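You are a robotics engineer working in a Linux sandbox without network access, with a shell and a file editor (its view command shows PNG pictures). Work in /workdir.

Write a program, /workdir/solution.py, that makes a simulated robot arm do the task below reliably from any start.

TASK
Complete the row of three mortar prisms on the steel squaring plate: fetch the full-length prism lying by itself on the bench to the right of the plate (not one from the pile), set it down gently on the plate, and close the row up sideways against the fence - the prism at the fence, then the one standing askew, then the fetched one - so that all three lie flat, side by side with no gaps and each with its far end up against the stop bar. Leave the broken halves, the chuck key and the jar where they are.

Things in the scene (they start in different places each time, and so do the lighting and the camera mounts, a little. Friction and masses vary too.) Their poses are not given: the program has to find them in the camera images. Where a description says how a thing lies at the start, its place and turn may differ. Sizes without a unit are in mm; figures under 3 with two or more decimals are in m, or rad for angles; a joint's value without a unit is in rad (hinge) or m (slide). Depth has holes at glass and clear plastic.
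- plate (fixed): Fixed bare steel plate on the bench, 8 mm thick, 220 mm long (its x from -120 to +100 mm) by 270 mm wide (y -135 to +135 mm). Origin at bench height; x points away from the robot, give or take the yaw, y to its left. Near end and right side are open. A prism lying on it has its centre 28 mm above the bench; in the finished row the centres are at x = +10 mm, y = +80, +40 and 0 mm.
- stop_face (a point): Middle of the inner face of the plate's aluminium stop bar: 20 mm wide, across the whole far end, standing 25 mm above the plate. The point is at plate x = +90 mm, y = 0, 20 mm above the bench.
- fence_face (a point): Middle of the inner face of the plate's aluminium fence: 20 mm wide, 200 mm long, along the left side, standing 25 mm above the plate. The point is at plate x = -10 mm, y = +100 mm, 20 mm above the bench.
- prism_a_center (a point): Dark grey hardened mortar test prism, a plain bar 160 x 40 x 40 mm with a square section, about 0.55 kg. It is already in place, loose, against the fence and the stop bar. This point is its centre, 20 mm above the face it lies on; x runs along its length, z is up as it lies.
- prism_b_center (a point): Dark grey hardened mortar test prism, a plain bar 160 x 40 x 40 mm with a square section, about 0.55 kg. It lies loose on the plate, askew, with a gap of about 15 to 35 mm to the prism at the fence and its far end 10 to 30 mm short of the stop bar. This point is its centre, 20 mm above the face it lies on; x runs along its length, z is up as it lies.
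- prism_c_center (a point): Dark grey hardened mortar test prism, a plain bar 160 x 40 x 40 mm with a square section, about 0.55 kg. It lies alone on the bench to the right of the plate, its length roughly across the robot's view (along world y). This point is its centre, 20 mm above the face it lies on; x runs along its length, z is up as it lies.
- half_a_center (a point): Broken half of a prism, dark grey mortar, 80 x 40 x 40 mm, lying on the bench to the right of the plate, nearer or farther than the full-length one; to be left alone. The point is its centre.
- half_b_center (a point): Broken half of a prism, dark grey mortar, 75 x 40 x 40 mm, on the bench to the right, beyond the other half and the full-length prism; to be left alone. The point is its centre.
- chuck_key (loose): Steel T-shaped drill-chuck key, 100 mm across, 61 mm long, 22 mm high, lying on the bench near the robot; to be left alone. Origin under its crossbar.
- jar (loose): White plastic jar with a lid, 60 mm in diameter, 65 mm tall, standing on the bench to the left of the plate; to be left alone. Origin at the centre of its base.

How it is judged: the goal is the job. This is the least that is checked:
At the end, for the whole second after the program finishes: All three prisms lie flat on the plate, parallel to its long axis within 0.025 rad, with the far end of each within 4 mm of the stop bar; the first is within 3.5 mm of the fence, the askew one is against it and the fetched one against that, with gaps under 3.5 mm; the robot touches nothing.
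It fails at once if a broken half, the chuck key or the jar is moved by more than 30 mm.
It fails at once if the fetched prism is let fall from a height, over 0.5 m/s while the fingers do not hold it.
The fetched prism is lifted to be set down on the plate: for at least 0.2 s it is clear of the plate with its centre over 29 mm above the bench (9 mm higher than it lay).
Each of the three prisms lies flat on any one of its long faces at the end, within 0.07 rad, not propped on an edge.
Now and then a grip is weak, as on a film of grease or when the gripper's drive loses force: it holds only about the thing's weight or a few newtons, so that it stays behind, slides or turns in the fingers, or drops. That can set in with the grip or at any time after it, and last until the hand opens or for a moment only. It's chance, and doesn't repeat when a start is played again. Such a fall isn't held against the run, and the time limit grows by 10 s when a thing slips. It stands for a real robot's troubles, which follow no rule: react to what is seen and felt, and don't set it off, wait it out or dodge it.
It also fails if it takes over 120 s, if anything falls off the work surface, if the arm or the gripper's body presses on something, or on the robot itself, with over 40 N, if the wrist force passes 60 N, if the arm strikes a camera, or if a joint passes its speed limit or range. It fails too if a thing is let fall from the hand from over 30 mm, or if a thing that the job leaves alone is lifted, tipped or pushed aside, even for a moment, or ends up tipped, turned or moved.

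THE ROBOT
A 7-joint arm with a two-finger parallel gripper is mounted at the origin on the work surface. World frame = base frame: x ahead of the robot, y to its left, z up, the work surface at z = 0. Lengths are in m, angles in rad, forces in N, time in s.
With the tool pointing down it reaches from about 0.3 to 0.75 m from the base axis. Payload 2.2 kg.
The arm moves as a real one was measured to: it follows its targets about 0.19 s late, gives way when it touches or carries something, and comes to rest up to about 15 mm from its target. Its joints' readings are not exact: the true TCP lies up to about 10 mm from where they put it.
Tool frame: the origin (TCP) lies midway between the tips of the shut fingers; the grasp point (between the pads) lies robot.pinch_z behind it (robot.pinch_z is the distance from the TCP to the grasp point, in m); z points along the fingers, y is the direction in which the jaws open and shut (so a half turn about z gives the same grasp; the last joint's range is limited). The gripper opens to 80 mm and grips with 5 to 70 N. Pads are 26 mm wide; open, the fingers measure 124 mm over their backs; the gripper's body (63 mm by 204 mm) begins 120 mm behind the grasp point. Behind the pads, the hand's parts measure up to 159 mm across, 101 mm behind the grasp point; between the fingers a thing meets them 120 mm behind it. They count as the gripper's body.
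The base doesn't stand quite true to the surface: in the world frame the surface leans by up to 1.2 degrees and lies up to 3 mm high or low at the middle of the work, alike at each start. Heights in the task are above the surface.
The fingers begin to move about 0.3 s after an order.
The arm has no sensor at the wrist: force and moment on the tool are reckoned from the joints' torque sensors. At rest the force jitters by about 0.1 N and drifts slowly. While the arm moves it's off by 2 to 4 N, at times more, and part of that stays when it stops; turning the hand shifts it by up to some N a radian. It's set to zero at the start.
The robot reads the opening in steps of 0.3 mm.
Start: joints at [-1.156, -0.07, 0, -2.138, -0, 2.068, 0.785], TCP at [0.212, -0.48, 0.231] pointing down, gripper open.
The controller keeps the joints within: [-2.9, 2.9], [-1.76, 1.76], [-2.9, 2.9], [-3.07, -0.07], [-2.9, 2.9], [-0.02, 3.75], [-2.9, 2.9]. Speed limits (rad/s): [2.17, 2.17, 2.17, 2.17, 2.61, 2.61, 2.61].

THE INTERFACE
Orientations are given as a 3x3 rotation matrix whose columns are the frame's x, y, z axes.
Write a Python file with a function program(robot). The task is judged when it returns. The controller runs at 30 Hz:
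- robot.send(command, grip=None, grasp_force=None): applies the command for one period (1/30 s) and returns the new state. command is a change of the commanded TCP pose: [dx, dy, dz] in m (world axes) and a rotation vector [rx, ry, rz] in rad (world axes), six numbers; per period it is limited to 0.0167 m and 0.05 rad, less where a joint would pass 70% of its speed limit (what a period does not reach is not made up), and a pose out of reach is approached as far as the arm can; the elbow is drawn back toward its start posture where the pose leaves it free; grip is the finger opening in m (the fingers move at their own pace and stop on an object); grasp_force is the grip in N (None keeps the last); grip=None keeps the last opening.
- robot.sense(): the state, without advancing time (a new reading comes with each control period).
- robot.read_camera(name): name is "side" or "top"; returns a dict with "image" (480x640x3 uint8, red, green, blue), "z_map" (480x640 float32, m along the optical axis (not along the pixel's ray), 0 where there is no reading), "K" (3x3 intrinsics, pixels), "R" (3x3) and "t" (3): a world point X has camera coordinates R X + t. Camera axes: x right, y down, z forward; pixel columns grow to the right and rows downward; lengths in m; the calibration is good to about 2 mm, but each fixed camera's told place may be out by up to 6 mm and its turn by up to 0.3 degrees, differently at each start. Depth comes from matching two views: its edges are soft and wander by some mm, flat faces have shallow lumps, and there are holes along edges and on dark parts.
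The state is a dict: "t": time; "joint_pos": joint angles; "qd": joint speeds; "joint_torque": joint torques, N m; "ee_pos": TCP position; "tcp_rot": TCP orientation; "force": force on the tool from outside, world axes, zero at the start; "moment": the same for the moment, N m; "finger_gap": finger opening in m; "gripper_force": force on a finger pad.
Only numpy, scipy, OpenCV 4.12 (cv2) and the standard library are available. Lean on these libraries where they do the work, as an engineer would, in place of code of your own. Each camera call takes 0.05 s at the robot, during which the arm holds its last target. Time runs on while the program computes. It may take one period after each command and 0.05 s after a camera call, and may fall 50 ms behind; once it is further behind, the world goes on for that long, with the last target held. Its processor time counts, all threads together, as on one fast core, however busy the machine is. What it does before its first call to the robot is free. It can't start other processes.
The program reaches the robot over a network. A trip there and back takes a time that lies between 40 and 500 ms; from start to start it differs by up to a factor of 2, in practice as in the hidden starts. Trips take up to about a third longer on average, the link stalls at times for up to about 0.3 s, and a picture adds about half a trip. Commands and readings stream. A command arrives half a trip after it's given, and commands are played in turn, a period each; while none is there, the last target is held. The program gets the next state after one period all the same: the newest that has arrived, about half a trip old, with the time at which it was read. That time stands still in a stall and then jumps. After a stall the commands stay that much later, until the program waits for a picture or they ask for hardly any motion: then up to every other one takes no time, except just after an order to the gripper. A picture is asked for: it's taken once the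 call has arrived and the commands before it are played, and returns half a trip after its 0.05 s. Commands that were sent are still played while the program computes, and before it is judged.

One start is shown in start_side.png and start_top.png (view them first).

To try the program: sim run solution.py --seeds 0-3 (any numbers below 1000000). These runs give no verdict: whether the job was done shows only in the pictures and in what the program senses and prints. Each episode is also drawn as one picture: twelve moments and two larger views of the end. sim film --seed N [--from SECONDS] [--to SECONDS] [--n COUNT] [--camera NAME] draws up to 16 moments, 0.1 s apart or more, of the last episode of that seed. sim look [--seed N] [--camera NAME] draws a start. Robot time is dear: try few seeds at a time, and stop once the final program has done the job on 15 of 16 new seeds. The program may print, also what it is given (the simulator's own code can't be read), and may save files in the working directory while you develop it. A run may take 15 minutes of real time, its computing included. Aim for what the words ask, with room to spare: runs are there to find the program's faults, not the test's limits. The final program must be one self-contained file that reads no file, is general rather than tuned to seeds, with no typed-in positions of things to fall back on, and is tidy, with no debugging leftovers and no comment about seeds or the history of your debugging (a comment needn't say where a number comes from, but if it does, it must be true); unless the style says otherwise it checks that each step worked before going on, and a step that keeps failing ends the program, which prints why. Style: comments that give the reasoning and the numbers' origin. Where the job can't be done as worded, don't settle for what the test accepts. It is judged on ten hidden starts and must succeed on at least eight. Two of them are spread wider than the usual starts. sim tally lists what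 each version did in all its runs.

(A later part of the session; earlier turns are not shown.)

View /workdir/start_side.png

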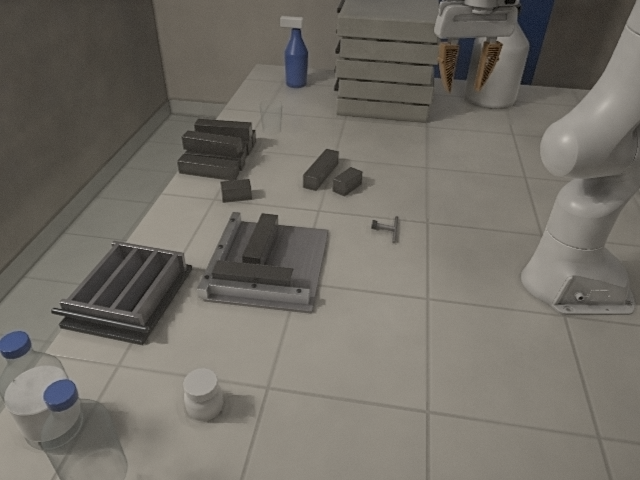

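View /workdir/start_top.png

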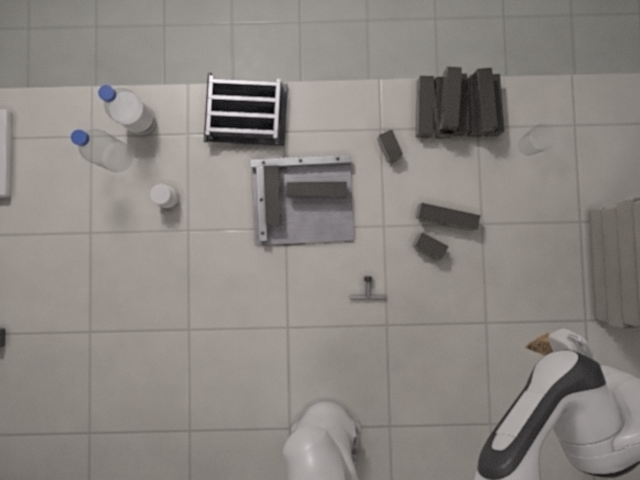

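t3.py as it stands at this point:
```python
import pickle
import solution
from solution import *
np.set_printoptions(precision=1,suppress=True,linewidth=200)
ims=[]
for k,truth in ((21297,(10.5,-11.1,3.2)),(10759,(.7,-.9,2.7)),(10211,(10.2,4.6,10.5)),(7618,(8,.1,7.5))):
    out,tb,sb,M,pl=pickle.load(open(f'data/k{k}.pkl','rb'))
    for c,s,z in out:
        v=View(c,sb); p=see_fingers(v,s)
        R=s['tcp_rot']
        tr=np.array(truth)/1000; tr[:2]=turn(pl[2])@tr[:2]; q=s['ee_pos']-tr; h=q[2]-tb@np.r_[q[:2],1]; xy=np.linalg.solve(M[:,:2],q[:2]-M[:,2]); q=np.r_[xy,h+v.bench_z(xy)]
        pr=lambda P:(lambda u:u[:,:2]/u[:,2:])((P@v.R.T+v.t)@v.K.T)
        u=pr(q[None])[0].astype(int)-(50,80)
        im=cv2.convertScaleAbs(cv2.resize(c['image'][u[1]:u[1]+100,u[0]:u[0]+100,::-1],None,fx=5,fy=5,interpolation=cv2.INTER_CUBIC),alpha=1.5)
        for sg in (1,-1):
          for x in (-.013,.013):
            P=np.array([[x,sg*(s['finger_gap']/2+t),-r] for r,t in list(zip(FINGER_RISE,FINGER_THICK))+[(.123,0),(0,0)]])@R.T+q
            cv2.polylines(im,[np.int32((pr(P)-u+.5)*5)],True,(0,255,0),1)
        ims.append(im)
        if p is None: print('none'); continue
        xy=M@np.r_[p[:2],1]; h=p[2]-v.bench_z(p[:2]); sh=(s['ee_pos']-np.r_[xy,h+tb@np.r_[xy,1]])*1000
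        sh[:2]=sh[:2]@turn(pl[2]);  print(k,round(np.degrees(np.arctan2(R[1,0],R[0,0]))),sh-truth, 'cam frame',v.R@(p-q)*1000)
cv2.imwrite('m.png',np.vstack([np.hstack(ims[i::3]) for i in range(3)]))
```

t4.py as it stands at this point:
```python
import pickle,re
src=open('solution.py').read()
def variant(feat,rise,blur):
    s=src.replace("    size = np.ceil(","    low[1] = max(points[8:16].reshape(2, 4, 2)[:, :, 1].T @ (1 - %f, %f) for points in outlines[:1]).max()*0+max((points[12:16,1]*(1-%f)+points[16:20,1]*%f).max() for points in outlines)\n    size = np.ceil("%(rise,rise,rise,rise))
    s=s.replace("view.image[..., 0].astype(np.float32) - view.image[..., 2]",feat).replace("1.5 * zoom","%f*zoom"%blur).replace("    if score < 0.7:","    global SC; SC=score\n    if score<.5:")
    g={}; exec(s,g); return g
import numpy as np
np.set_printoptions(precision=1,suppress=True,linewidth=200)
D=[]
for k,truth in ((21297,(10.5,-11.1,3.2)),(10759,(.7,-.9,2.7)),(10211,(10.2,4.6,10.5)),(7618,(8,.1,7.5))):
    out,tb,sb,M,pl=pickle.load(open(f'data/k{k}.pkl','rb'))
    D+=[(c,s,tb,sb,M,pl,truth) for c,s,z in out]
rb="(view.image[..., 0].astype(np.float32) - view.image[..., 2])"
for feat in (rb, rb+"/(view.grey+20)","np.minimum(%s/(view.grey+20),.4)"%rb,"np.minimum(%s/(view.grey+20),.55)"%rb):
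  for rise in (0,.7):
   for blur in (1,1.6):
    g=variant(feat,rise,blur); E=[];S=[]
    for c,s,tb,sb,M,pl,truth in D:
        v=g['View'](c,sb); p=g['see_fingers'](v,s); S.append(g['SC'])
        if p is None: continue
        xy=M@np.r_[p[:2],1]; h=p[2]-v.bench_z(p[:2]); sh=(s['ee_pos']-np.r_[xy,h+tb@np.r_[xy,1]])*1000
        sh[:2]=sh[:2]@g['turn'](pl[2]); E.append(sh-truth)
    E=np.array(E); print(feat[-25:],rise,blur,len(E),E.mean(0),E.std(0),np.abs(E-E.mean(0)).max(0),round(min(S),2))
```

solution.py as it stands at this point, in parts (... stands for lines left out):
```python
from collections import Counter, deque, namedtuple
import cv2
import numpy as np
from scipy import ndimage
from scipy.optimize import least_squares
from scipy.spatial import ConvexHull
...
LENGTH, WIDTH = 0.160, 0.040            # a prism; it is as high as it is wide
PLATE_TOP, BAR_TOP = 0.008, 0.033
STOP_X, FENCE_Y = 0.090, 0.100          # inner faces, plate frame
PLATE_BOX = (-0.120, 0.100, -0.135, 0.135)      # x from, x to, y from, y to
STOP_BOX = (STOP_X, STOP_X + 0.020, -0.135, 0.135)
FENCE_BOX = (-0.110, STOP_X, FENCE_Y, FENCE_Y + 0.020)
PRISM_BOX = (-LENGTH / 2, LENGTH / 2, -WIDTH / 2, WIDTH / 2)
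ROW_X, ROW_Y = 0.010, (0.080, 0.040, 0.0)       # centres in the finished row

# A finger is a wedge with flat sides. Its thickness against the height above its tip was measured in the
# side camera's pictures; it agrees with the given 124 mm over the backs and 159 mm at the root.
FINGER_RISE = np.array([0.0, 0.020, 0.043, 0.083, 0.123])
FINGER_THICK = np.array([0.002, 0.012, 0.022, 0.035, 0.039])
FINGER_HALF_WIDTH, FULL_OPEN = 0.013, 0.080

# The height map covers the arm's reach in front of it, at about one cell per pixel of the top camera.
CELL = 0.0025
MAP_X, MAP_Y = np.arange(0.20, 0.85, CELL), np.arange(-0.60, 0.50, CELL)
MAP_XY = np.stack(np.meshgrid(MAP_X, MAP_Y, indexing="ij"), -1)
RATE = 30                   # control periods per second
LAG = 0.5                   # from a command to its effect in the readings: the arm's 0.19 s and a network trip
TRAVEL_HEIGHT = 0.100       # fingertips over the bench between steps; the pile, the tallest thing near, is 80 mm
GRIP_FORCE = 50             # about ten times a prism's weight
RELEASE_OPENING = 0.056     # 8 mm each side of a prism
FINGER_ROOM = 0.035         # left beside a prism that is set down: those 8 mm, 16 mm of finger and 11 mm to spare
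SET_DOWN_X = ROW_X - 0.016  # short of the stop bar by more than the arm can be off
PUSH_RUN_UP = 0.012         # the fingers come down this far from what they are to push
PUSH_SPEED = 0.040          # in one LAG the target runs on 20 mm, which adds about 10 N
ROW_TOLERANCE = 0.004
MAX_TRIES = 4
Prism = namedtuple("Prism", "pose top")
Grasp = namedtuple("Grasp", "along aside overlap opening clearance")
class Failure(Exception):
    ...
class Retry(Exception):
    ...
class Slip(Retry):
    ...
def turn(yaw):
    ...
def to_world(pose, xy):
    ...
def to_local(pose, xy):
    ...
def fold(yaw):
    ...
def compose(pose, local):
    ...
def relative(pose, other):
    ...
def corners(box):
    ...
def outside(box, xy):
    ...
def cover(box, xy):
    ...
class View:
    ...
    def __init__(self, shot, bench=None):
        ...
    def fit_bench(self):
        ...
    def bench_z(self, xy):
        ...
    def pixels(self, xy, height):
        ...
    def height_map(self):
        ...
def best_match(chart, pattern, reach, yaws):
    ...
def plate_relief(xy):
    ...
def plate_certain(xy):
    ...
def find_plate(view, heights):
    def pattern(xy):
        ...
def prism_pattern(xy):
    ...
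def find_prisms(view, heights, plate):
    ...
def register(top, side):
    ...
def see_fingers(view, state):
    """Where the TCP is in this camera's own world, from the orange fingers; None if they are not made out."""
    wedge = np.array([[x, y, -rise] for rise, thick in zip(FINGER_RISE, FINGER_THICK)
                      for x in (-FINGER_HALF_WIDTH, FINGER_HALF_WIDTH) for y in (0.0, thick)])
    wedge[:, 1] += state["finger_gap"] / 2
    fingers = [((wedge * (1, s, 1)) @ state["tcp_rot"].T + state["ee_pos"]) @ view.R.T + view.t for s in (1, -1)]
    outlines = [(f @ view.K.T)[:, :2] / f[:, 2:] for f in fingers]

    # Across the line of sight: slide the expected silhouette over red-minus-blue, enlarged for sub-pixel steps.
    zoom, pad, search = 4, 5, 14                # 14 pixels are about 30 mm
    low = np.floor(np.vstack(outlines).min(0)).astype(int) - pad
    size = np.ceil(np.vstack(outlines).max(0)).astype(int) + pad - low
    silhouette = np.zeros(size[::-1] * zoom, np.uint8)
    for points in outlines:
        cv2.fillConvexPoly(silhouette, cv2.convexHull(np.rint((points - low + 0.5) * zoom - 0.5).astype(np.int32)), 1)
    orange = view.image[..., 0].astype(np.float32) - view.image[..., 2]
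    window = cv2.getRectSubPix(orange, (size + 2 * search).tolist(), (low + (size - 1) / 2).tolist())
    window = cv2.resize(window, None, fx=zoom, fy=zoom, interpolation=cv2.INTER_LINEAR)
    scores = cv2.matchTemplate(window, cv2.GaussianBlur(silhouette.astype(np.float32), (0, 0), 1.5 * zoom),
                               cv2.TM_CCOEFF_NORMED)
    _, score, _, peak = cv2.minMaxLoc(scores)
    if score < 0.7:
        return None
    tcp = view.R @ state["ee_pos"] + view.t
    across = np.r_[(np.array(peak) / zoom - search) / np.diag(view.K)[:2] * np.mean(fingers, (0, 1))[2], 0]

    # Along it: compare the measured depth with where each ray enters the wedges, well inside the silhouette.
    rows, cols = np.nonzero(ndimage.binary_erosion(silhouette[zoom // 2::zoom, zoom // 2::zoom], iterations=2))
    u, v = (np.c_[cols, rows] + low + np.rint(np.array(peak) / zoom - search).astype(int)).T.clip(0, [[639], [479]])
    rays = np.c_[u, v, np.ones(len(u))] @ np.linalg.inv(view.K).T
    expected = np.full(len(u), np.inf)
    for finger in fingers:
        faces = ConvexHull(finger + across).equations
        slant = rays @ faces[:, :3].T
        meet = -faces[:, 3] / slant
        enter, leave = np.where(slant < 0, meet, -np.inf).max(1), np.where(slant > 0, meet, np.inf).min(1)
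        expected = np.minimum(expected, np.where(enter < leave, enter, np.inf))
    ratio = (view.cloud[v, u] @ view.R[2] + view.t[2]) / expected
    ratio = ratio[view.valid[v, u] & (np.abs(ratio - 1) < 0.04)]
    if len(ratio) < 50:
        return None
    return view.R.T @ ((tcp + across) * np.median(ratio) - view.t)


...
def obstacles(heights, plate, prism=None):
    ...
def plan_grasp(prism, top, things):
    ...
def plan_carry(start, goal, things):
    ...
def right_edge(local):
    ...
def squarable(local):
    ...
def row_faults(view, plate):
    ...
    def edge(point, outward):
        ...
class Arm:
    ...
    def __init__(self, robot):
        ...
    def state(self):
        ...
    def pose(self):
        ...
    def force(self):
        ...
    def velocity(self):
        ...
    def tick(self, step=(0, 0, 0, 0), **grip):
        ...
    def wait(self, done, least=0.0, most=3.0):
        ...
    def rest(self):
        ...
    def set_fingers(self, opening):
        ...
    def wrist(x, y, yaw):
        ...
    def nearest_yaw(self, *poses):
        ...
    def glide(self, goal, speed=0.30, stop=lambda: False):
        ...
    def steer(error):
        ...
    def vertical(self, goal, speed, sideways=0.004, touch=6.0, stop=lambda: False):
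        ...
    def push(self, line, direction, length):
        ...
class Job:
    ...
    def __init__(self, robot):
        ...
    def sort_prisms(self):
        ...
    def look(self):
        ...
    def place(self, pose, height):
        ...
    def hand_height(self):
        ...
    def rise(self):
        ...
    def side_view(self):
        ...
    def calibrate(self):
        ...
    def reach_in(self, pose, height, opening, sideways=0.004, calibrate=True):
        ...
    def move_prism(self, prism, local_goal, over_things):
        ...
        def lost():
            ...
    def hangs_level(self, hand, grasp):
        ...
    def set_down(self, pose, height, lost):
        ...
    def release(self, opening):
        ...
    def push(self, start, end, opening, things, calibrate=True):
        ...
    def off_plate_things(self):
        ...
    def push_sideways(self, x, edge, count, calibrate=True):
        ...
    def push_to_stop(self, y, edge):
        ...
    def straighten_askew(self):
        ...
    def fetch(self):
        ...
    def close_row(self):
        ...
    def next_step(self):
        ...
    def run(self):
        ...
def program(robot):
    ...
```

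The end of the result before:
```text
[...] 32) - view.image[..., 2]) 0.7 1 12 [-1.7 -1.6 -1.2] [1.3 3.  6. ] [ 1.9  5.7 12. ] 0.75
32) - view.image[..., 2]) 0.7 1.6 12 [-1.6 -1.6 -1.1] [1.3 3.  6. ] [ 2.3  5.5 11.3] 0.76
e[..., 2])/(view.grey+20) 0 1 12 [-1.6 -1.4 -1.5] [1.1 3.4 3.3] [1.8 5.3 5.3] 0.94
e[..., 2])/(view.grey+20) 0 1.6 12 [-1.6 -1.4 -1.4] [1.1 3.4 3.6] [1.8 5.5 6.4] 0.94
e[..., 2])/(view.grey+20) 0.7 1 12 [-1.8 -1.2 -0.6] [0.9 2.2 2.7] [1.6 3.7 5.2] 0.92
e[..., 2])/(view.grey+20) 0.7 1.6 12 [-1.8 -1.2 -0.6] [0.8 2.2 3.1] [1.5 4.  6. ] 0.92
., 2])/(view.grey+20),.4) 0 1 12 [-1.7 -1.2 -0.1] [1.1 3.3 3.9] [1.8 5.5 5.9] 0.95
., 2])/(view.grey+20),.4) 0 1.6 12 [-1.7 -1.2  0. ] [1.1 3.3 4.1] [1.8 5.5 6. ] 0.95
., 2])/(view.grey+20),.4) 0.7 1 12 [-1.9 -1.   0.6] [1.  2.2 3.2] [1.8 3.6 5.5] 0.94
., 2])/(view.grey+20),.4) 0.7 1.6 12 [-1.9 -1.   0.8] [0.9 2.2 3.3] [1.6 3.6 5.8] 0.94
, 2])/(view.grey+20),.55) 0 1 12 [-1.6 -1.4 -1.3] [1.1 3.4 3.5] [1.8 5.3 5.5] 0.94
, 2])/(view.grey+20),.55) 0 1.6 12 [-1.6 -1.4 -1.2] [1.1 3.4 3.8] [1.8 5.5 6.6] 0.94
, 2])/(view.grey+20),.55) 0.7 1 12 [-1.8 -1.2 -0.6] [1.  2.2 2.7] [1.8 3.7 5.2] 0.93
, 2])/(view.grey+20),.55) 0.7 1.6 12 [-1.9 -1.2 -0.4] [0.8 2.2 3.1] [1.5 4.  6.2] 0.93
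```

```bash
cd /workdir; sed -i 's|^for feat in .*|for feat in (rb+"/(view.grey+20)",):|; s/for rise in (0,.7)/for rise in (.7,.85,1.)/; s/for blur in (1,1.6)/for blur in (.7,1,)/; s/    E=np.array(E); print/    E=np.array(E); print(E.T); print/' t4.py; python3 t4.py
```

```text
[[-3.4 -3.3 -3.6 -1.5 -1.2 -1.1 -1.3 -1.2 -1.5 -1.8 -0.7 -1.4]
 [ 0.8 -4.9  1.   1.  -2.2  1.  -1.2 -4.7 -0.9 -0.4 -4.1  0.3]
 [ 0.7 -5.8  0.5  0.9 -2.7  0.3  0.3 -4.2 -0.2  2.8 -3.8  1.1]]
e[..., 2])/(view.grey+20) 0.7 0.7 12 [-1.8 -1.2 -0.8] [1.  2.2 2.5] [1.8 3.7 4.9] 0.92
[[-3.4 -3.3 -3.2 -1.5 -1.2 -1.1 -1.3 -1.2 -1.5 -1.8 -0.7 -1.4]
 [ 0.8 -4.9  1.2  1.  -2.2  1.  -1.2 -4.7 -0.9 -0.4 -4.1  0.3]
 [ 0.7 -5.8  3.2  0.9 -2.7  0.3  0.3 -4.2 -0.2  2.8 -3.8  1.1]]
e[..., 2])/(view.grey+20) 0.7 1 12 [-1.8 -1.2 -0.6] [0.9 2.2 2.7] [1.6 3.7 5.2] 0.92
[[-3.4 -3.3 -3.6 -1.4 -1.3 -1.1 -1.2 -1.2 -2.  -1.7 -0.8 -1.4]
 [ 0.6 -4.7  1.   0.9 -2.1  0.9 -1.3 -4.5 -1.  -0.8 -4.   0.4]
 [ 1.3 -5.6  1.1  2.7 -3.3  0.3  0.3 -4.   0.4  1.9 -3.7  1.8]]
e[..., 2])/(view.grey+20) 0.85 0.7 12 [-1.9 -1.2 -0.6] [1.  2.1 2.7] [1.8 3.5 5. ] 0.92
[[-3.4 -3.3 -3.6 -1.4 -1.3 -1.1 -1.2 -1.2 -2.  -1.7 -0.8 -1.4]
 [ 0.6 -4.7  1.   0.9 -2.1  0.9 -1.3 -4.5 -1.  -0.8 -4.   0.4]
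 [ 1.3 -5.6  1.1  2.7 -3.3  0.3  0.3 -4.   0.4  1.9 -3.7  1.8]]
e[..., 2])/(view.grey+20) 0.85 1 12 [-1.9 -1.2 -0.6] [1.  2.1 2.7] [1.8 3.5 5. ] 0.92
[[-3.5 -3.4 -3.7 -1.4 -1.4 -1.5 -1.2 -1.4 -2.  -1.7 -0.8 -1.4]
 [ 0.5 -4.2  0.9  0.7 -1.7  0.8 -1.4 -4.  -1.1 -0.9 -3.8  0.3]
 [ 2.5 -4.7  1.6  0.6 -2.3  0.3  0.2 -3.   0.4  3.7 -3.6  1.1]]
e[..., 2])/(view.grey+20) 1.0 0.7 12 [-1.9 -1.2 -0.3] [0.9 1.8 2.5] [1.7 3.  4.4] 0.91
[[-3.5 -3.4 -3.7 -1.4 -1.4 -1.5 -1.2 -1.4 -2.  -1.7 -0.8 -1.4]
 [ 0.5 -4.2  0.9  0.7 -1.7  0.8 -1.4 -4.  -1.1 -0.9 -3.8  0.3]
 [ 2.5 -4.7  1.6  0.6 -2.3  0.3  0.2 -3.   0.4  3.7 -3.6  1.1]]
e[..., 2])/(view.grey+20) 1.0 1 12 [-1.9 -1.2 -0.3] [0.9 1.8 2.5] [1.7 3.  4.4] 0.92
```

```bash
cd /workdir; python3 - <<'E'
s=open('solution.py').read()
s=s.replace("[0.002, 0.012, 0.022, 0.035, 0.039]","[0.002, 0.012, 0.022, 0.038, 0.040]")
s=s.replace("    size = np.ceil(","    low[1] = max(points[-4:, 1].max() for points in outlines)      # below the roots, which the hand partly hides\n    size = np.ceil(")
s=s.replace("    orange = view.image[..., 0].astype(np.float32) - view.image[..., 2]","    orange = (view.image[..., 0].astype(np.float32) - view.image[..., 2]) / (view.grey + 20)    # alike in light and shade")
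s=s.replace("(0, 0), 1.5 * zoom),\n                               cv2.TM","(0, 0), zoom), cv2.TM").replace("score < 0.7:","score < 0.8:")
open('solution.py','w').write(s)
E
python3 t3.py; cat solution.py devtail.py > dev.py; sim run dev.py --seeds 0,10,13,51
```

```text
21297 -77 [-3.4  0.6  1.9] cam frame [-3.5  1.3  1.4]
21297 12 [-3.4 -2.4 -3.4] cam frame [-3.2 -1.1 -4.1]
21297 102 [-3.6  0.9  1.1] cam frame [-3.7  0.5  1.2]
10759 77 [-1.4  0.8  0. ] cam frame [-1.  -0.7  1. ]
10759 -11 [-2.  -0.4 -1.2] cam frame [-2.  -1.2 -0.5]
10759 77 [-1.6  0.9 -0.2] cam frame [-1.1 -1.   1. ]
10211 77 [-1.2 -1.4 -0.5] cam frame [-1.6  0.2 -1.1]
10211 168 [-1.2 -2.9 -2.3] cam frame [-2.1 -0.4 -3.3]
10211 79 [-1.9 -1.1 -0.9] cam frame [-2.2 -0.5 -0.9]
7618 -96 [-1.8 -0.6  3.3] cam frame [-1.8  2.8  1.9]
7618 -7 [-1.2 -2.4 -2.6] cam frame [-1.8 -0.9 -3.1]
7618 83 [-1.4  0.4 -0.1] cam frame [-1.3 -0.5  0.5]
seed 0: ran (54.51 s, 0.97 s of it while the program computed)
  peaks (forces smoothed over 0.04 s; joint_speed as a share of its limit): {'wrist_N': 19.67, 'joint_speed': 0.6}
  printed:
    DBG 0.0 [-8.8 25.  -6.9] [  36.7 -295.7  -73.3] [0.048 0.041]
    DBG hang [-0.0034  0.0011] 0.037888 49.6668416261673
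    DBG setdown True 0.0009
    DBG 20.5583 [-8.2 24.8 -6.7] [ -2.8 -59.5   1.3] [0.048 0.048]
    DBG push short -2.9 h 20.0 [ 0.6 -2.4 -2.1] 31.3333
    DBG push short -1.9 h 20.0 [ 0.6 -2.4 -2.1] 41.1333
    DBG push short -2.9 h 20.0 [ 0.6 -2.4 -2.1] 49.2
    done at 52 s: every push stalled in place; seen: near ends [ 0.  -1.   1.5] mm, right side [0. 2.] mm from their places
    rec 136
seed 10: ran (79.68 s, 1.3 s of it while the program computed)
  peaks (forces smoothed over 0.04 s; joint_speed as a share of its limit): {'wrist_N': 17.69, 'joint_speed': 0.64}
  printed:
    DBG 0.0 [-34.9 -40.  -66.2] [-115.8 -315.5  -79.2] [0.049 0.04 ]
    DBG hang [ 0.0005 -0.0018] 0.037376 49.95720326900482
    DBG setdown True -0.0008
    DBG 21.6167 [-4.4  7.5 -1.9] [-115.5 -314.2  -78.9] [0.048 0.04 ]
    DBG hang [-0.0014 -0.0011] 0.037376 49.83006030321121
    DBG setdown True -0.0011
    DBG 44.15 [-4.3  7.6 -1.3] [ -2.2 -68.2  -0.2] [0.048 0.047]
    DBG push short -0.8 h 20.0 [4.8 0.1 1.6] 56.0917
    DBG push short -3.4 h 20.0 [4.8 0.1 1.6] 65.4917
    DBG push short -0.6 h 20.0 [4.8 0.1 1.6] 73.9917
    done at 77 s: every push stalled in place; seen: near ends [0. 2. 1.] mm, right side [0.5 2.5] mm from their places
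    rec 19137
seed 13: ran (97.69 s, 1.53 s of it while the program computed)
  peaks (forces smoothed over 0.04 s; joint_speed as a share of its limit): {'wrist_N': 19.93, 'joint_speed': 0.64}
  printed:
    DBG 0.0 [-38.6 -26.  -50.9] [  30.5 -433.9  -89.8] [0.049 0.04 ]
    DBG hang [0.0018 0.0054] 0.037888 49.835484623909
    DBG setdown True -0.0024
    DBG 20.9667 [-5.3  6.1 -0.7] [  30.2 -434.1   89.6] [0.048 0.04 ]
    DBG hang [ 0.0157 -0.0006] 0.037888 49.935583770275116
    DBG setdown True -0.0013
    fetch: the prism slipped as it was lifted
    DBG 40.2 [-5.5  6.7 -0.4] [  22.3 -430.1   88.9] [0.047 0.04 ]
    DBG hang [ 0.0017 -0.0008] 0.037888 49.92067873477936
    DBG setdown True -0.0009
    DBG 62.5 [-5.2  6.1 -0.7] [ -9.5 -69.7  -0.6] [0.048 0.047]
    DBG push short 0.1 h 20.0 [ 0.8 -3.4  1.2] 74.2333
    DBG push short -2.7 h 20.0 [ 0.8 -3.4  1.2] 83.8
    DBG push short 0.2 h 20.0 [ 0.8 -3.4  1.2] 92.2
    done at 95 s: every push stalled in place; seen: near ends [1.5 1.  2.5] mm, right side [3.  1.5] mm from their places
    rec 14847
seed 51: ran (58.88 s, 1.01 s of it while the program computed)
  peaks (forces smoothed over 0.04 s; joint_speed as a share of its limit): {'wrist_N': 17.35, 'joint_speed': 0.61}
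  printed:
    DBG 0.0 [-11.9  15.5   2.5] [ -21.2 -422.4  -79.8] [0.048 0.04 ]
    DBG hang [0.0004 0.0002] 0.037888 49.82332170009613
    DBG setdown True -0.0012
    DBG 23.025 [-12.1  16.2   3.7] [ -2.  -65.2  -0.9] [0.048 0.047]
    DBG push short -0.1 h 20.0 [ 5.6 -6.1  7.5] 34.7167
    DBG push short -1.0 h 20.0 [ 5.6 -6.1  7.5] 44.3167
    DBG push short -0.5 h 20.0 [ 5.6 -6.1  7.5] 52.8167
    done at 56 s: every push stalled in place; seen: near ends [2.5 2.5 0.5] mm, right side [1.5 1.5] mm from their places
    rec 4494
seed 0 drawn, picture: /workdir/pics/film_15_0.png
seed 10 drawn, picture: /workdir/pics/film_15_10.png
seed 13 drawn, picture: /workdir/pics/film_15_13.png
seed 51 drawn, picture: /workdir/pics/film_15_51.png
4 run
```

View /workdir/pics/film_15_13.png

```bash
cd /workdir; sim tally; cat > fin.py <<'E'
import pickle,sys
from solution import *
rows=[]
for k in sys.argv[1:]:
    log,pics=pickle.load(open(f'data/r{k}.pkl','rb'))
    t0=View(pics[0][1]); s0=View(pics[1][1]); M=register(t0,s0); pl=find_plate(t0,t0.height_map())
    t=View(pics[-2][1],t0.bench); s=View(pics[-1][1],s0.bench)
    g=np.stack(np.meshgrid(np.arange(.12,-.11,-.0005),np.arange(.13,-.06,-.0005),indexing='ij'),-1); w=to_world(pl,g)
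    a=cv2.remap(t.image[...,::-1].copy(),t.pixels(w,.048).astype('f4'),None,cv2.INTER_CUBIC)
    b=cv2.remap(s.image[...,::-1].copy(),s.pixels((w-M[:,2])@M[:,:2],.048).astype('f4'),None,cv2.INTER_CUBIC)
    im=np.vstack([a,b]); im=(255*(im/255)**.6).astype('u1')
    for o in (0,460):
        for x in (60,380): im[o+x,::6]=(0,255,0)
        for y in (60,300): im[o:o+460:6,y]=(0,255,0)
    rows.append(im)
cv2.imwrite('m.png',np.hstack(rows))
E
python3 fin.py 136 19137 14847 4494
```

View /workdir/m.png

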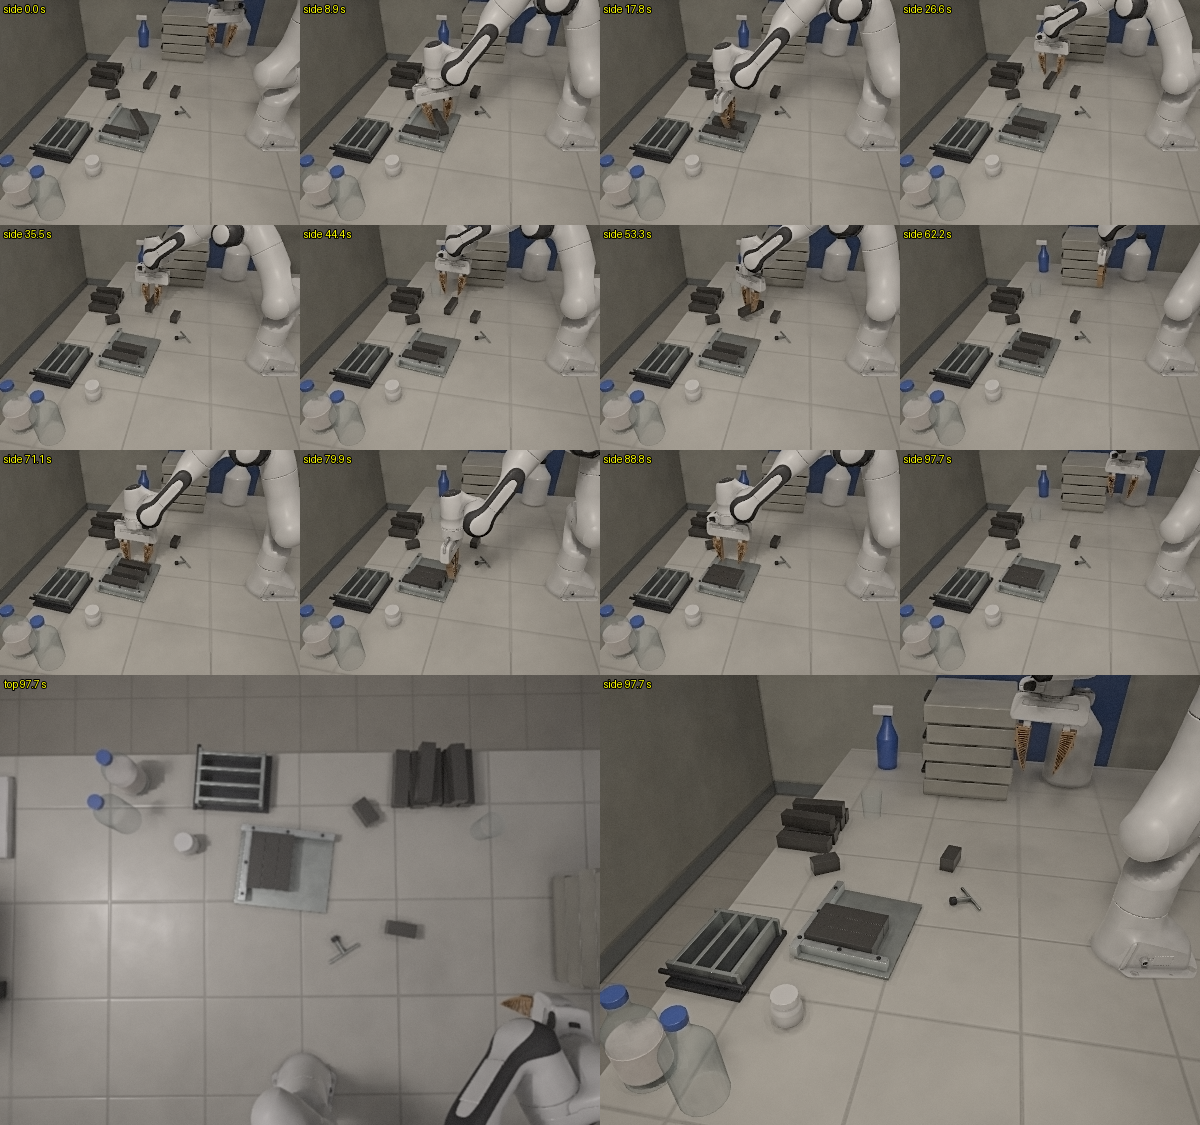

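```text
version 1, cap.py: 6 runs, on seeds 0-5; peak wrist force 0 N, highest fall 0 mm, largest shift of a thing to be left alone 0 mm
version 2, ex.py: 1 runs, on seeds 0; peak wrist force 18 N, highest fall 0 mm, largest shift of a thing to be left alone 0 mm
version 3, cal.py: 4 runs, on seeds 1-2,4-5; peak wrist force 18 N, highest fall 0 mm, largest shift of a thing to be left alone 0 mm
version 4, dev.py: 4 runs, on seeds 0,10,13,51; peak wrist force 20 N, highest fall 0 mm, largest shift of a thing to be left alone 0 mm
The program as it stands hasn't run.
```

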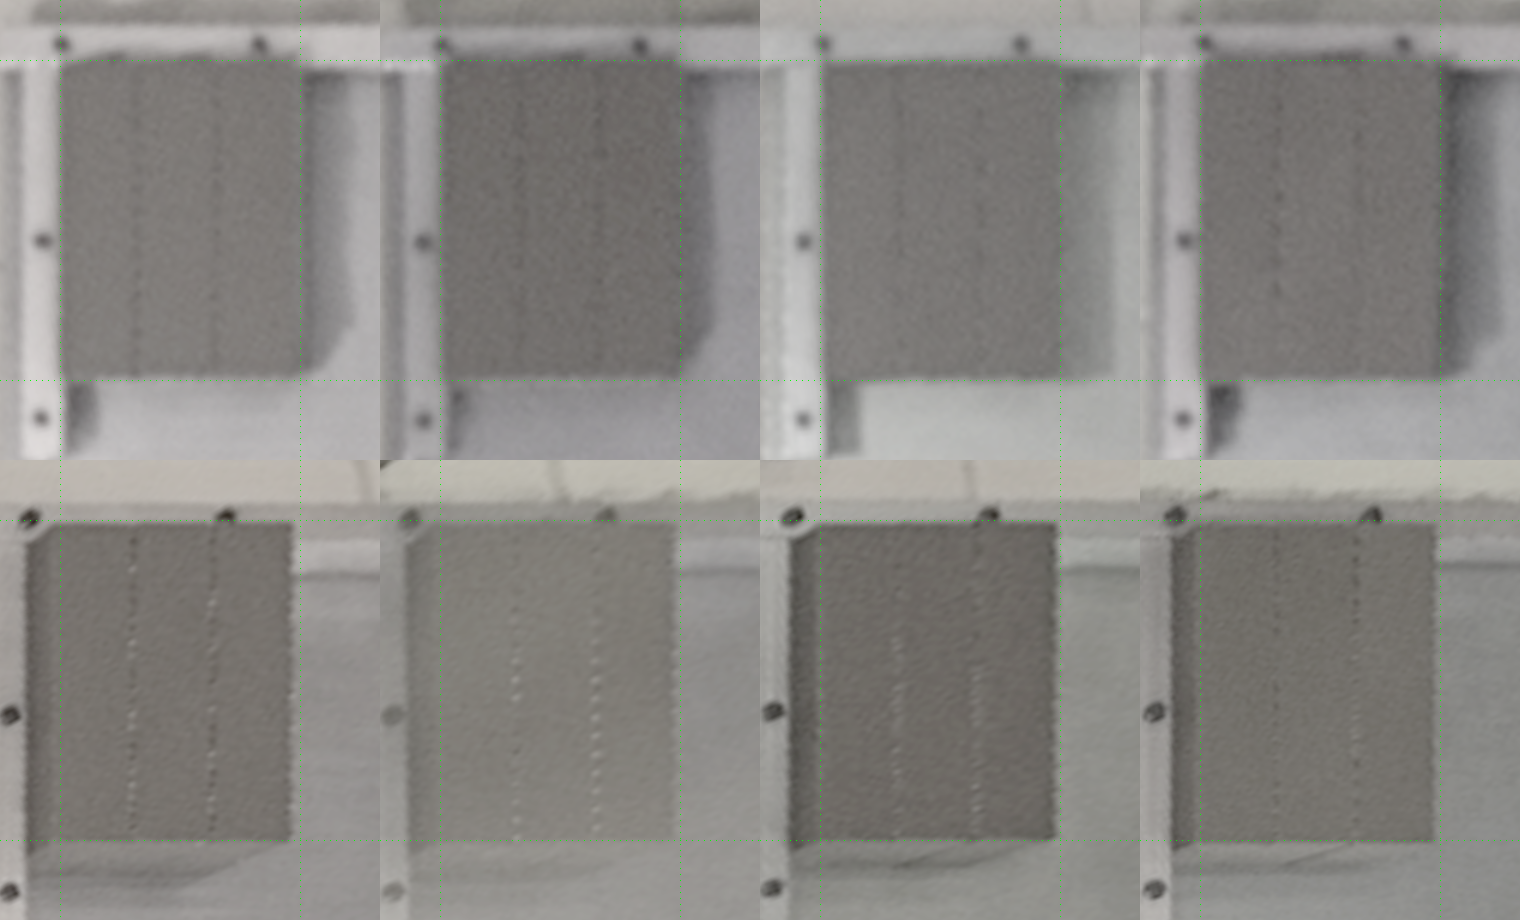

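```bash
cd /workdir; cat > p5.py <<'E'
import pickle,sys
from solution import *
np.set_printoptions(precision=1,suppress=True,linewidth=200)
log,pics=pickle.load(open('data/r14847.pkl','rb'))
s0=View(pics[1][1]);ims=[];hs=[]
for n,c,i in pics:
    if n=='side' and 0<i<len(log) and log[i][2]['finger_gap']<.04:
        s=log[i][2]; v=View(c,s0.bench)
        u=c['K']@(c['R']@s['ee_pos']+c['t']);u=u[:2]/u[2]; x,y=int(u[0])-50,int(u[1])-60
        ims.append(cv2.convertScaleAbs(cv2.resize(c['image'][y:y+100,x:x+100,::-1],None,fx=5,fy=5,interpolation=cv2.INTER_NEAREST),alpha=1.6))
        h=cv2.applyColorMap(np.clip(v.height/.12*255,0,255).astype('u1'),cv2.COLORMAP_TURBO); h[~v.valid]=0
        hs.append(cv2.resize(h[y:y+100,x:x+100],None,fx=5,fy=5,interpolation=cv2.INTER_NEAREST))
cv2.imwrite('m.png',np.vstack([np.hstack(ims),np.hstack(hs)]))
log,pics=pickle.load(open('data/r19137.pkl','rb'))
for i,(c,k,s) in enumerate(log):
    if i%12==0 and s['t']>21: R=s['tcp_rot'];print('%.1f'%s['t'],c[[0,1,2,5]]*30e3,s['ee_pos']*1000,round(np.degrees(np.arctan2(R[1,0],R[0,0]))),s['force'],round(s['finger_gap']*1000))
E
python3 p5.py
```

View /workdir/m.png

```text
21.3 [-127.2 -167.1   39.3    0. ] [ 314.8 -351.4  193.7] -13 [-0.9 -0.2 -1.6] 56
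22.4 [0. 0. 0. 0.] [ 210.3 -480.5  226.3] -12 [-1.1 -0.1  0.5] 56
22.8 [0. 0. 0. 0.] [ 210.5 -480.4  226.6] -12 [-1.3 -0.9  0. ] 56
23.2 [ 109.5  110.6  -58.9 -643.3] [ 210.5 -480.3  227.3] -12 [-1.6 -0.2  0.2] 56
23.6 [  179.5   181.2   -96.4 -1054. ] [ 230.  -462.6  219.2] -18 [-1.3 -1.7  2. ] 75
24.0 [  176.2   177.9   -94.7 -1035. ] [ 289.1 -403.7  185. ] -37 [-2.2 -2.3  0.6] 76
24.4 [ 101.1  102.1  -54.3 -593.8] [ 360.1 -325.4  150. ] -61 [-1.8 -0.7  0.5] 76
24.8 [0. 0. 0. 0.] [ 414.4 -264.9  116.8] -81 [-2.6  1.   1.2] 76
25.2 [0. 0. 0. 0.] [ 432.2 -244.5  104.4] -88 [-1.5 -0.4 -0.8] 76
26.0 [  7.4  -6.  -50.  -21. ] [ 433.1 -245.   105. ] -89 [-1.7 -0.2 -0.6] 76
26.4 [  6.8  -6.  -50.  -21. ] [ 434.  -245.6  102.3] -89 [-1.2  0.1  0.8] 76
26.8 [6. 0. 0. 0.] [ 436.8 -247.    81.3] -89 [-2.4  1.3  1.8] 76
27.2 [  6.   0. -40.   0.] [ 438.8 -247.7   65.1] -90 [-0.8  0.2  1.7] 76
27.6 [  0.   0. -40.   0.] [ 441.9 -247.9   64.5] -90 [-2.3  0.3  0.2] 76
28.0 [ -6.   0. -40.  21.] [ 442.8 -247.9   48.3] -90 [-2.4  0.7  1.3] 76
28.4 [-6.  0.  0. 21.] [ 443.1 -248.6   32.7] -90 [-0.7  2.3  1.2] 76
28.8 [0. 0. 0. 0.] [ 442.7 -248.7   18.7] -90 [-0.1 -0.7  1.5] 76
29.2 [0. 0. 0. 0.] [ 442.2 -249.1   17.6] -90 [-0.8 -1.2  0.2] 76
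29.6 [0. 0. 0. 0.] [ 442.1 -249.2   17.6] -90 [-1.  -0.6  0.7] 45
30.0 [0. 0. 0. 0.] [ 442.4 -249.3   17.6] -90 [-2.  -0.6  2.6] 37
30.4 [-6.  0. 60. 21.] [ 442.5 -249.3   17.6] -90 [-1.6 -0.9  0.8] 37
30.8 [-6.  6. 60.  0.] [ 443.1 -251.3   20.9] -89 [-0.3  0.4 -6.4] 37
31.2 [-6.  6.  0.  0.] [ 442.4 -251.3   45.8] -89 [-1.  -0.4 -7.8] 37
31.6 [  0.    0.   15.3 -21. ] [ 438.8 -248.4   58.8] -89 [-1.7  1.4 -5.8] 37
32.0 [  6.   -6.   16.7 -21. ] [ 437.2 -246.3   57.9] -89 [ 1.9 -0.3 -6.8] 37
32.4 [  6.   -6.   10.6 -21. ] [ 437.3 -246.3   64.1] -89 [-2.7 -0.2 -7. ] 37
32.8 [  6.    0.    6.3 -21. ] [ 437.1 -247.    69.4] -89 [-0.9  0.1 -6. ] 37
33.8 [21.3 62.2  0.   8.8] [ 441.3 -247.3   74.3] -90 [ 0.2 -0.4 -7.4] 37
34.1 [ 64.9 189.4   0.1  26.9] [ 442.2 -245.2   74.3] -90 [-1.8 -1.1 -5.5] 37
34.5 [32.6 95.1  0.1 13.5] [ 466.  -194.2   75.2] -89 [-1.8 -0.6 -5.3] 37
35.0 [ 44.4  37.5  -0.4 605.7] [ 488.8 -123.7   75.7] -89 [-0.1  0.  -5.1] 37
35.4 [  98.5   83.1   -0.9 1344.1] [ 492.1 -110.3   75.8] -86 [-1.2  0.5 -5.9] 37
35.8 [  90.1   76.    -0.8 1229.2] [514.8 -83.9  82.9] -64 [-3.6 -0.3 -5.5] 37
36.1 [ 24.5  20.6  -0.2 333.9] [554.6 -49.5  81.7] -34 [-3.6 -0.9 -5.1] 37
36.5 [0. 0. 0. 0.] [582.1 -28.7  79.9] -14 [-1.3  0.5 -5.3] 37
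37.0 [  6.5  -6.  -50.   21. ] [585.8 -26.2  79.2] -11 [-1.3 -2.  -3.8] 37
37.4 [  6.8   0.  -50.   21. ] [585.4 -28.1  77.8] -11 [-0.7 -0.5 -4.7] 37
37.8 [11.7  0.   0.   0. ] [580.7 -28.5  60.4] -11 [-0.6  0.5 -4.2] 37
38.1 [8.7 0.  0.  0. ] [584.1 -28.8  45.3] -10 [-2.  -1.3 -5.4] 37
38.5 [  6.   6. -25. -21.] [590.6 -30.   46.9] -10 [-2.1 -1.6 -5.8] 37
39.0 [  0.   6. -25. -21.] [591.9 -29.1  42.3] -10 [-0.3 -0.8 -6. ] 37
39.4 [  0.   0. -25. -21.] [592.1 -26.7  31.6] -10 [-1.   0.7 -4.2] 37
39.8 [0. 0. 0. 0.] [593.8 -26.5  25. ] -10 [-2.5 -1.7 -0.2] 37
40.1 [-6.   0.  -8.9  0. ] [594.8 -26.6  25. ] -10 [-1.  -1.1 -1.8] 37
40.5 [-6.   0.  -8.8  0. ] [595.  -26.6  25. ] -11 [-0.8 -1.5 -1. ] 37
41.0 [ 0.   0.  15.8  0. ] [595.4 -26.7  24.9] -11 [-2.6 -0.7  1.2] 37
41.4 [0. 0. 0. 0.] [595.8 -26.7  24.9] -11 [-2.3 -2.5  0.1] 40
41.8 [  0.    0.  209.2   0. ] [596.1 -26.6  24.9] -11 [-2.1 -1.6 -0.3] 56
42.1 [-22.5 -26.3   7.1   0. ] [601.4 -27.   36.6] -11 [-0.5 -2.9 -3.4] 56
42.5 [-186.9 -219.    59.4    0. ] [605.6 -28.4 105.3] -11 [ 0.7 -1.2  1.6] 56
43.0 [-284.4 -333.2   90.4    0. ] [571.4 -75.1 109. ] -11 [-0.   2.6 -1. ] 56
43.4 [-279.9 -328.    89.     0. ] [ 477.4 -197.2  143.5] -12 [ 0.1 -1.4 -1.4] 56
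43.8 [-175.1 -205.1   55.7    0. ] [ 353.2 -330.2  183.2] -13 [ 1.3 -0.5  0.9] 56
44.1 [-7.5 -8.8  2.4  0. ] [ 251.5 -430.8  215. ] -12 [-0.1 -1.3 -0. ] 56
45.2 [0. 0. 0. 0.] [ 210.1 -480.5  226.5] -12 [-0.4 -0.2 -0.9] 56
45.6 [  91.8   99.4  -30.1 -379.2] [ 210.4 -480.3  227.2] -12 [-0.2 -1.4 -0.6] 56
46.0 [ 185.7  201.1  -61.  -766.9] [ 224.1 -470.6  224.6] -14 [-2.3 -2.5  1.8] 73
46.4 [ 233.6  253.   -76.7 -964.8] [ 279.6 -410.8  203.4] -26 [-1.6 -0.6 -0.2] 80
46.8 [ 223.8  242.3  -73.5 -924.1] [ 364.4 -315.2  178.3] -46 [-2.3  0.3  0.6] 80
47.2 [ 158.6  171.7  -52.  -654.8] [ 448.5 -209.3  150.4] -68 [-2.3 -1.1  2. ] 80
47.6 [  54.1   58.6  -17.8 -223.4] [ 523.8 -122.3  125. ] -87 [-0.8  1.4  1.3] 80
48.0 [0. 0. 0. 0.] [571.3 -72.2 107.8] -98 [-0.8  1.1 -0.8] 80
48.4 [0. 0. 0. 0.] [581.  -69.7 104.3] -100 [-2.8  1.1 -0.3] 80
49.3 [  8.1   0.  -50.  -21. ] [581.3 -71.8 104.1] -100 [-1.7  0.2 -0.6] 80
49.7 [  9.6   6.  -50.  -21. ] [579.8 -72.2  95.9] -100 [ 0.4 -0.1 -0.1] 80
50.1 [7.3 0.  0.  0. ] [582.4 -70.1  74.3] -101 [ 0.1 -0.8  1.3] 80
50.5 [  6.   0. -40.   0.] [586.  -69.3  61.4] -101 [-0.7  1.4  0.7] 80
50.9 [  0.   0. -40.   0.] [589.4 -70.4  62.3] -101 [-1.5 -0.7  1.3] 80
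51.3 [  0.   0. -40.   0.] [589.8 -70.5  47.2] -101 [-0.9 -0.2  0.6] 80
51.7 [0. 0. 0. 0.] [590.3 -70.4  31.2] -101 [-1.2  0.9  1.4] 80
52.1 [ 7.2 39.3  0.   0. ] [590.3 -70.2  23.1] -101 [ 0.5 -0.   2.3] 80
52.5 [ 7.2 39.3  0.   0. ] [592.  -63.   23.7] -100 [-1.  -2.  -0.9] 80
52.9 [ 7.2 39.3  0.   0. ] [594.7 -48.2  23.9] -100 [-1.  -1.9 -0.5] 80
53.3 [ 1.2 39.3  0.   0. ] [598.1 -32.8  23.8] -100 [-0.2 -0.4  2.1] 80
53.7 [ 1.2 39.3  0.   0. ] [600.8 -19.1  23.8] -100 [-1.3 -3.2 -0.2] 80
54.1 [ 7.2 39.3  0.   0. ] [601.7  -4.1  23.8] -100 [-1.  -1.8 -0.2] 80
54.5 [ 7.2 39.3  0.   0. ] [603.3   7.9  23.8] -100 [-3.3 -5.3  0.7] 80
54.9 [  7.2  39.3   0.  -21. ] [604.8   9.   24. ] -100 [-4.  -9.2  2.1] 80
55.3 [-1.3 -7.2  0.   0. ] [604.9   9.5  24.1] -100 [ -5.5 -17.2   3.8] 80
55.7 [ -21.9 -118.8    0.     0. ] [604.9   9.3  24. ] -100 [ -5.7 -15.7   2.4] 80
56.1 [ -4.  -21.5   0.    0. ] [604.8   6.7  23.9] -101 [-1.6 -2.2  2.7] 80
56.5 [  0.    0.  206.2   0. ] [603.6 -13.8  23.2] -102 [ 0.2  1.9 -0.7] 80
56.9 [-29.5  26.9   0.6 452.4] [610.7 -17.4  62.4] -102 [-1.  -0.8 -2.3] 80
57.3 [ -79.2   72.3    1.5 1216.3] [609.2 -16.7 101.8] -100 [ 0.6 -0.4 -0.5] 75
57.7 [ -90.5   82.7    1.7 1390.3] [587.1   7.6  94.6] -81 [ 0.9 -0.3 -1. ] 36
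58.1 [-57.9  52.9   1.1 890.1] [550.9  42.8  98. ] -51 [ 0.6 -1.7  0.1] 24
58.5 [0. 0. 0. 0.] [518.2  68.1  99.3] -24 [ 0.2 -0.9  0.2] 24
58.9 [0. 0. 0. 0.] [503.8  78.4 100.5] -12 [-0.1 -3.2 -1.2] 24
59.3 [  0.   6. -50.  21.] [503.1  79.  100.4] -11 [ 0.4 -1.9 -0.9] 24
59.7 [  0.   6. -50.  21.] [502.3  79.2  97.9] -11 [ 1.2 -1.3  1.6] 24
60.1 [6. 0. 0. 0.] [499.   81.9  81.6] -11 [-0.1 -2.1  2.6] 24
60.5 [ 6. -6. -6.  0.] [499.3  83.3  66.4] -10 [-0.3  0.1  0.4] 24
60.9 [ 6.  0. -6.  0.] [500.2  81.4  66.4] -10 [-0.3  0.6  0.6] 24
61.3 [  6.   6. -40.   0.] [501.2  79.1  65. ] -10 [-0.9 -1.8  0.1] 24
61.7 [  0.   6. -40. -21.] [503.3  79.8  62.2] -10 [-3.  -1.5  0.4] 24
62.1 [  0.   0. -40. -21.] [504.4  82.4  47.9] -10 [-2.  -1.4  1.5] 24
62.5 [ -6.   0.   0. -21.] [504.9  82.7  31.8] -10 [ 0.5 -1.3 -0.9] 24
62.9 [ 39.3  -7.2   6.  -21. ] [504.8  81.2  20.7] -10 [ 2.7 -1.8  0.6] 24
63.3 [39.3 -7.2  6.   0. ] [512.4  79.2  22.9] -10 [-0.7 -0.1 -0.5] 24
63.7 [39.3 -7.2  0.  21. ] [528.5  76.9  23.5] -11 [-2.9 -0.6  0.6] 24
64.1 [39.3 -7.2  0.  21. ] [536.9  75.2  23.5] -11 [-7.9 -1.1  2.2] 24
64.5 [0. 0. 0. 0.] [537.2  74.7  23.7] -11 [-15.7   0.2   7. ] 24
64.9 [-76.3  14.1   0.    0. ] [537.1  74.4  23.8] -10 [-17.1   1.4   7. ] 24
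65.3 [-96.9  17.8   0.    0. ] [536.8  74.3  23.7] -10 [-15.    1.7   8.6] 24
65.7 [  0.    0.  165.3   0. ] [533.2  77.4  18.6] -10 [-0.2 -1.6 -0.2] 24
66.1 [ 0.   0.  20.6  0. ] [520.5  81.5  23.7] -10 [-0.5 -1.4 -2.4] 24
66.5 [ 50.  -47.8  -0.9 813.4] [523.2  80.1  94.8] -10 [-2.1 -0.3 -0.4] 24
66.9 [  83.4  -79.6   -1.5 1356.2] [523.   76.1 103.3] -4 [-0.6 -0.3 -1. ] 42
67.3 [  76.3  -72.9   -1.4 1241.2] [546.   50.8 104.2] 20 [ 1.3 -1.4  0.1] 79
67.7 [ 32.3 -30.8  -0.6 524.4] [579.5  16.6 103.3] 50 [-0.9 -0.7  0.8] 80
68.1 [0. 0. 0. 0.] [604.8  -4.4 101.9] 73 [-1.4 -1.1  0.5] 80
68.5 [0. 0. 0. 0.] [611.9  -8.4 100.9] 78 [ 0.5 -1.   0.5] 80
68.9 [  0.   0. -50.  21.] [612.   -8.4 101.1] 79 [ 0.4 -0.6  1.1] 80
69.3 [  6.   0. -50.  21.] [607.7  -8.1  89.9] 79 [ 1.5 -1.3  1.3] 80
69.7 [7. 0. 0. 0.] [606.4  -7.5  70. ] 79 [ 1.  -4.   1.4] 80
70.1 [6. 0. 0. 0.] [608.5  -7.3  62.1] 80 [ 2.1 -0.6  0.5] 80
70.5 [  6.   0. -40. -21.] [611.8  -8.   63. ] 80 [ 0.2 -1.6  0.3] 80
70.9 [  0.   0. -40. -21.] [612.8  -8.3  53.8] 80 [ 2.  -0.9  1.7] 80
71.3 [0. 0. 0. 0.] [613.4  -8.9  36.7] 80 [ 0.8 -2.3 -0.4] 80
71.7 [ 7.2 39.3  0.   0. ] [613.5  -9.3  22.3] 80 [ 0.6 -1.5  2.6] 80
72.1 [  7.2  39.3   0.  -21. ] [614.6  -8.1  21.9] 80 [ 0.8 -1.1  1.9] 80
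72.5 [  1.2  39.3   0.  -21. ] [617.5   5.9  22.2] 80 [-0.2 -5.5  1.7] 80
72.9 [  1.2  39.3   0.  -21. ] [617.8   6.4  22.3] 80 [ -3.4 -11.5   4.2] 80
73.3 [-1.5 -8.4  0.   0. ] [618.    6.9  22.4] 80 [ -3.9 -15.8   3.5] 80
73.7 [ -22.4 -121.4    0.     0. ] [618.    6.7  22.5] 80 [ -4.6 -15.5   3.7] 80
74.1 [ 0.  0. 62.  0.] [617.9   4.   22.4] 79 [0.7 0.4 0.6] 80
74.5 [  0.    0.  136.6   0. ] [616.8 -18.3  21.8] 78 [-0.7 -0.9  0.3] 80
74.9 [-121.5 -138.4   38.     0. ] [624.9 -19.8  75.1] 78 [ 0.7 -2.  -1.2] 80
75.3 [-253.2 -288.5   79.3    0. ] [614.7 -30.7 102.3] 78 [ 2.1  0.6 -0.4] 80
75.7 [-299.7 -341.4   93.8    0. ] [ 548.3 -121.6  120.9] 78 [ 2.2  1.  -1.8] 80
76.1 [-245.1 -279.2   76.7    0. ] [ 433.5 -252.   159.6] 77 [0.5 0.3 1.2] 80
76.5 [-107.9 -122.9   33.8    0. ] [ 310.6 -374.4  194.7] 77 [ 0.9 -1.2  0.4] 80
```

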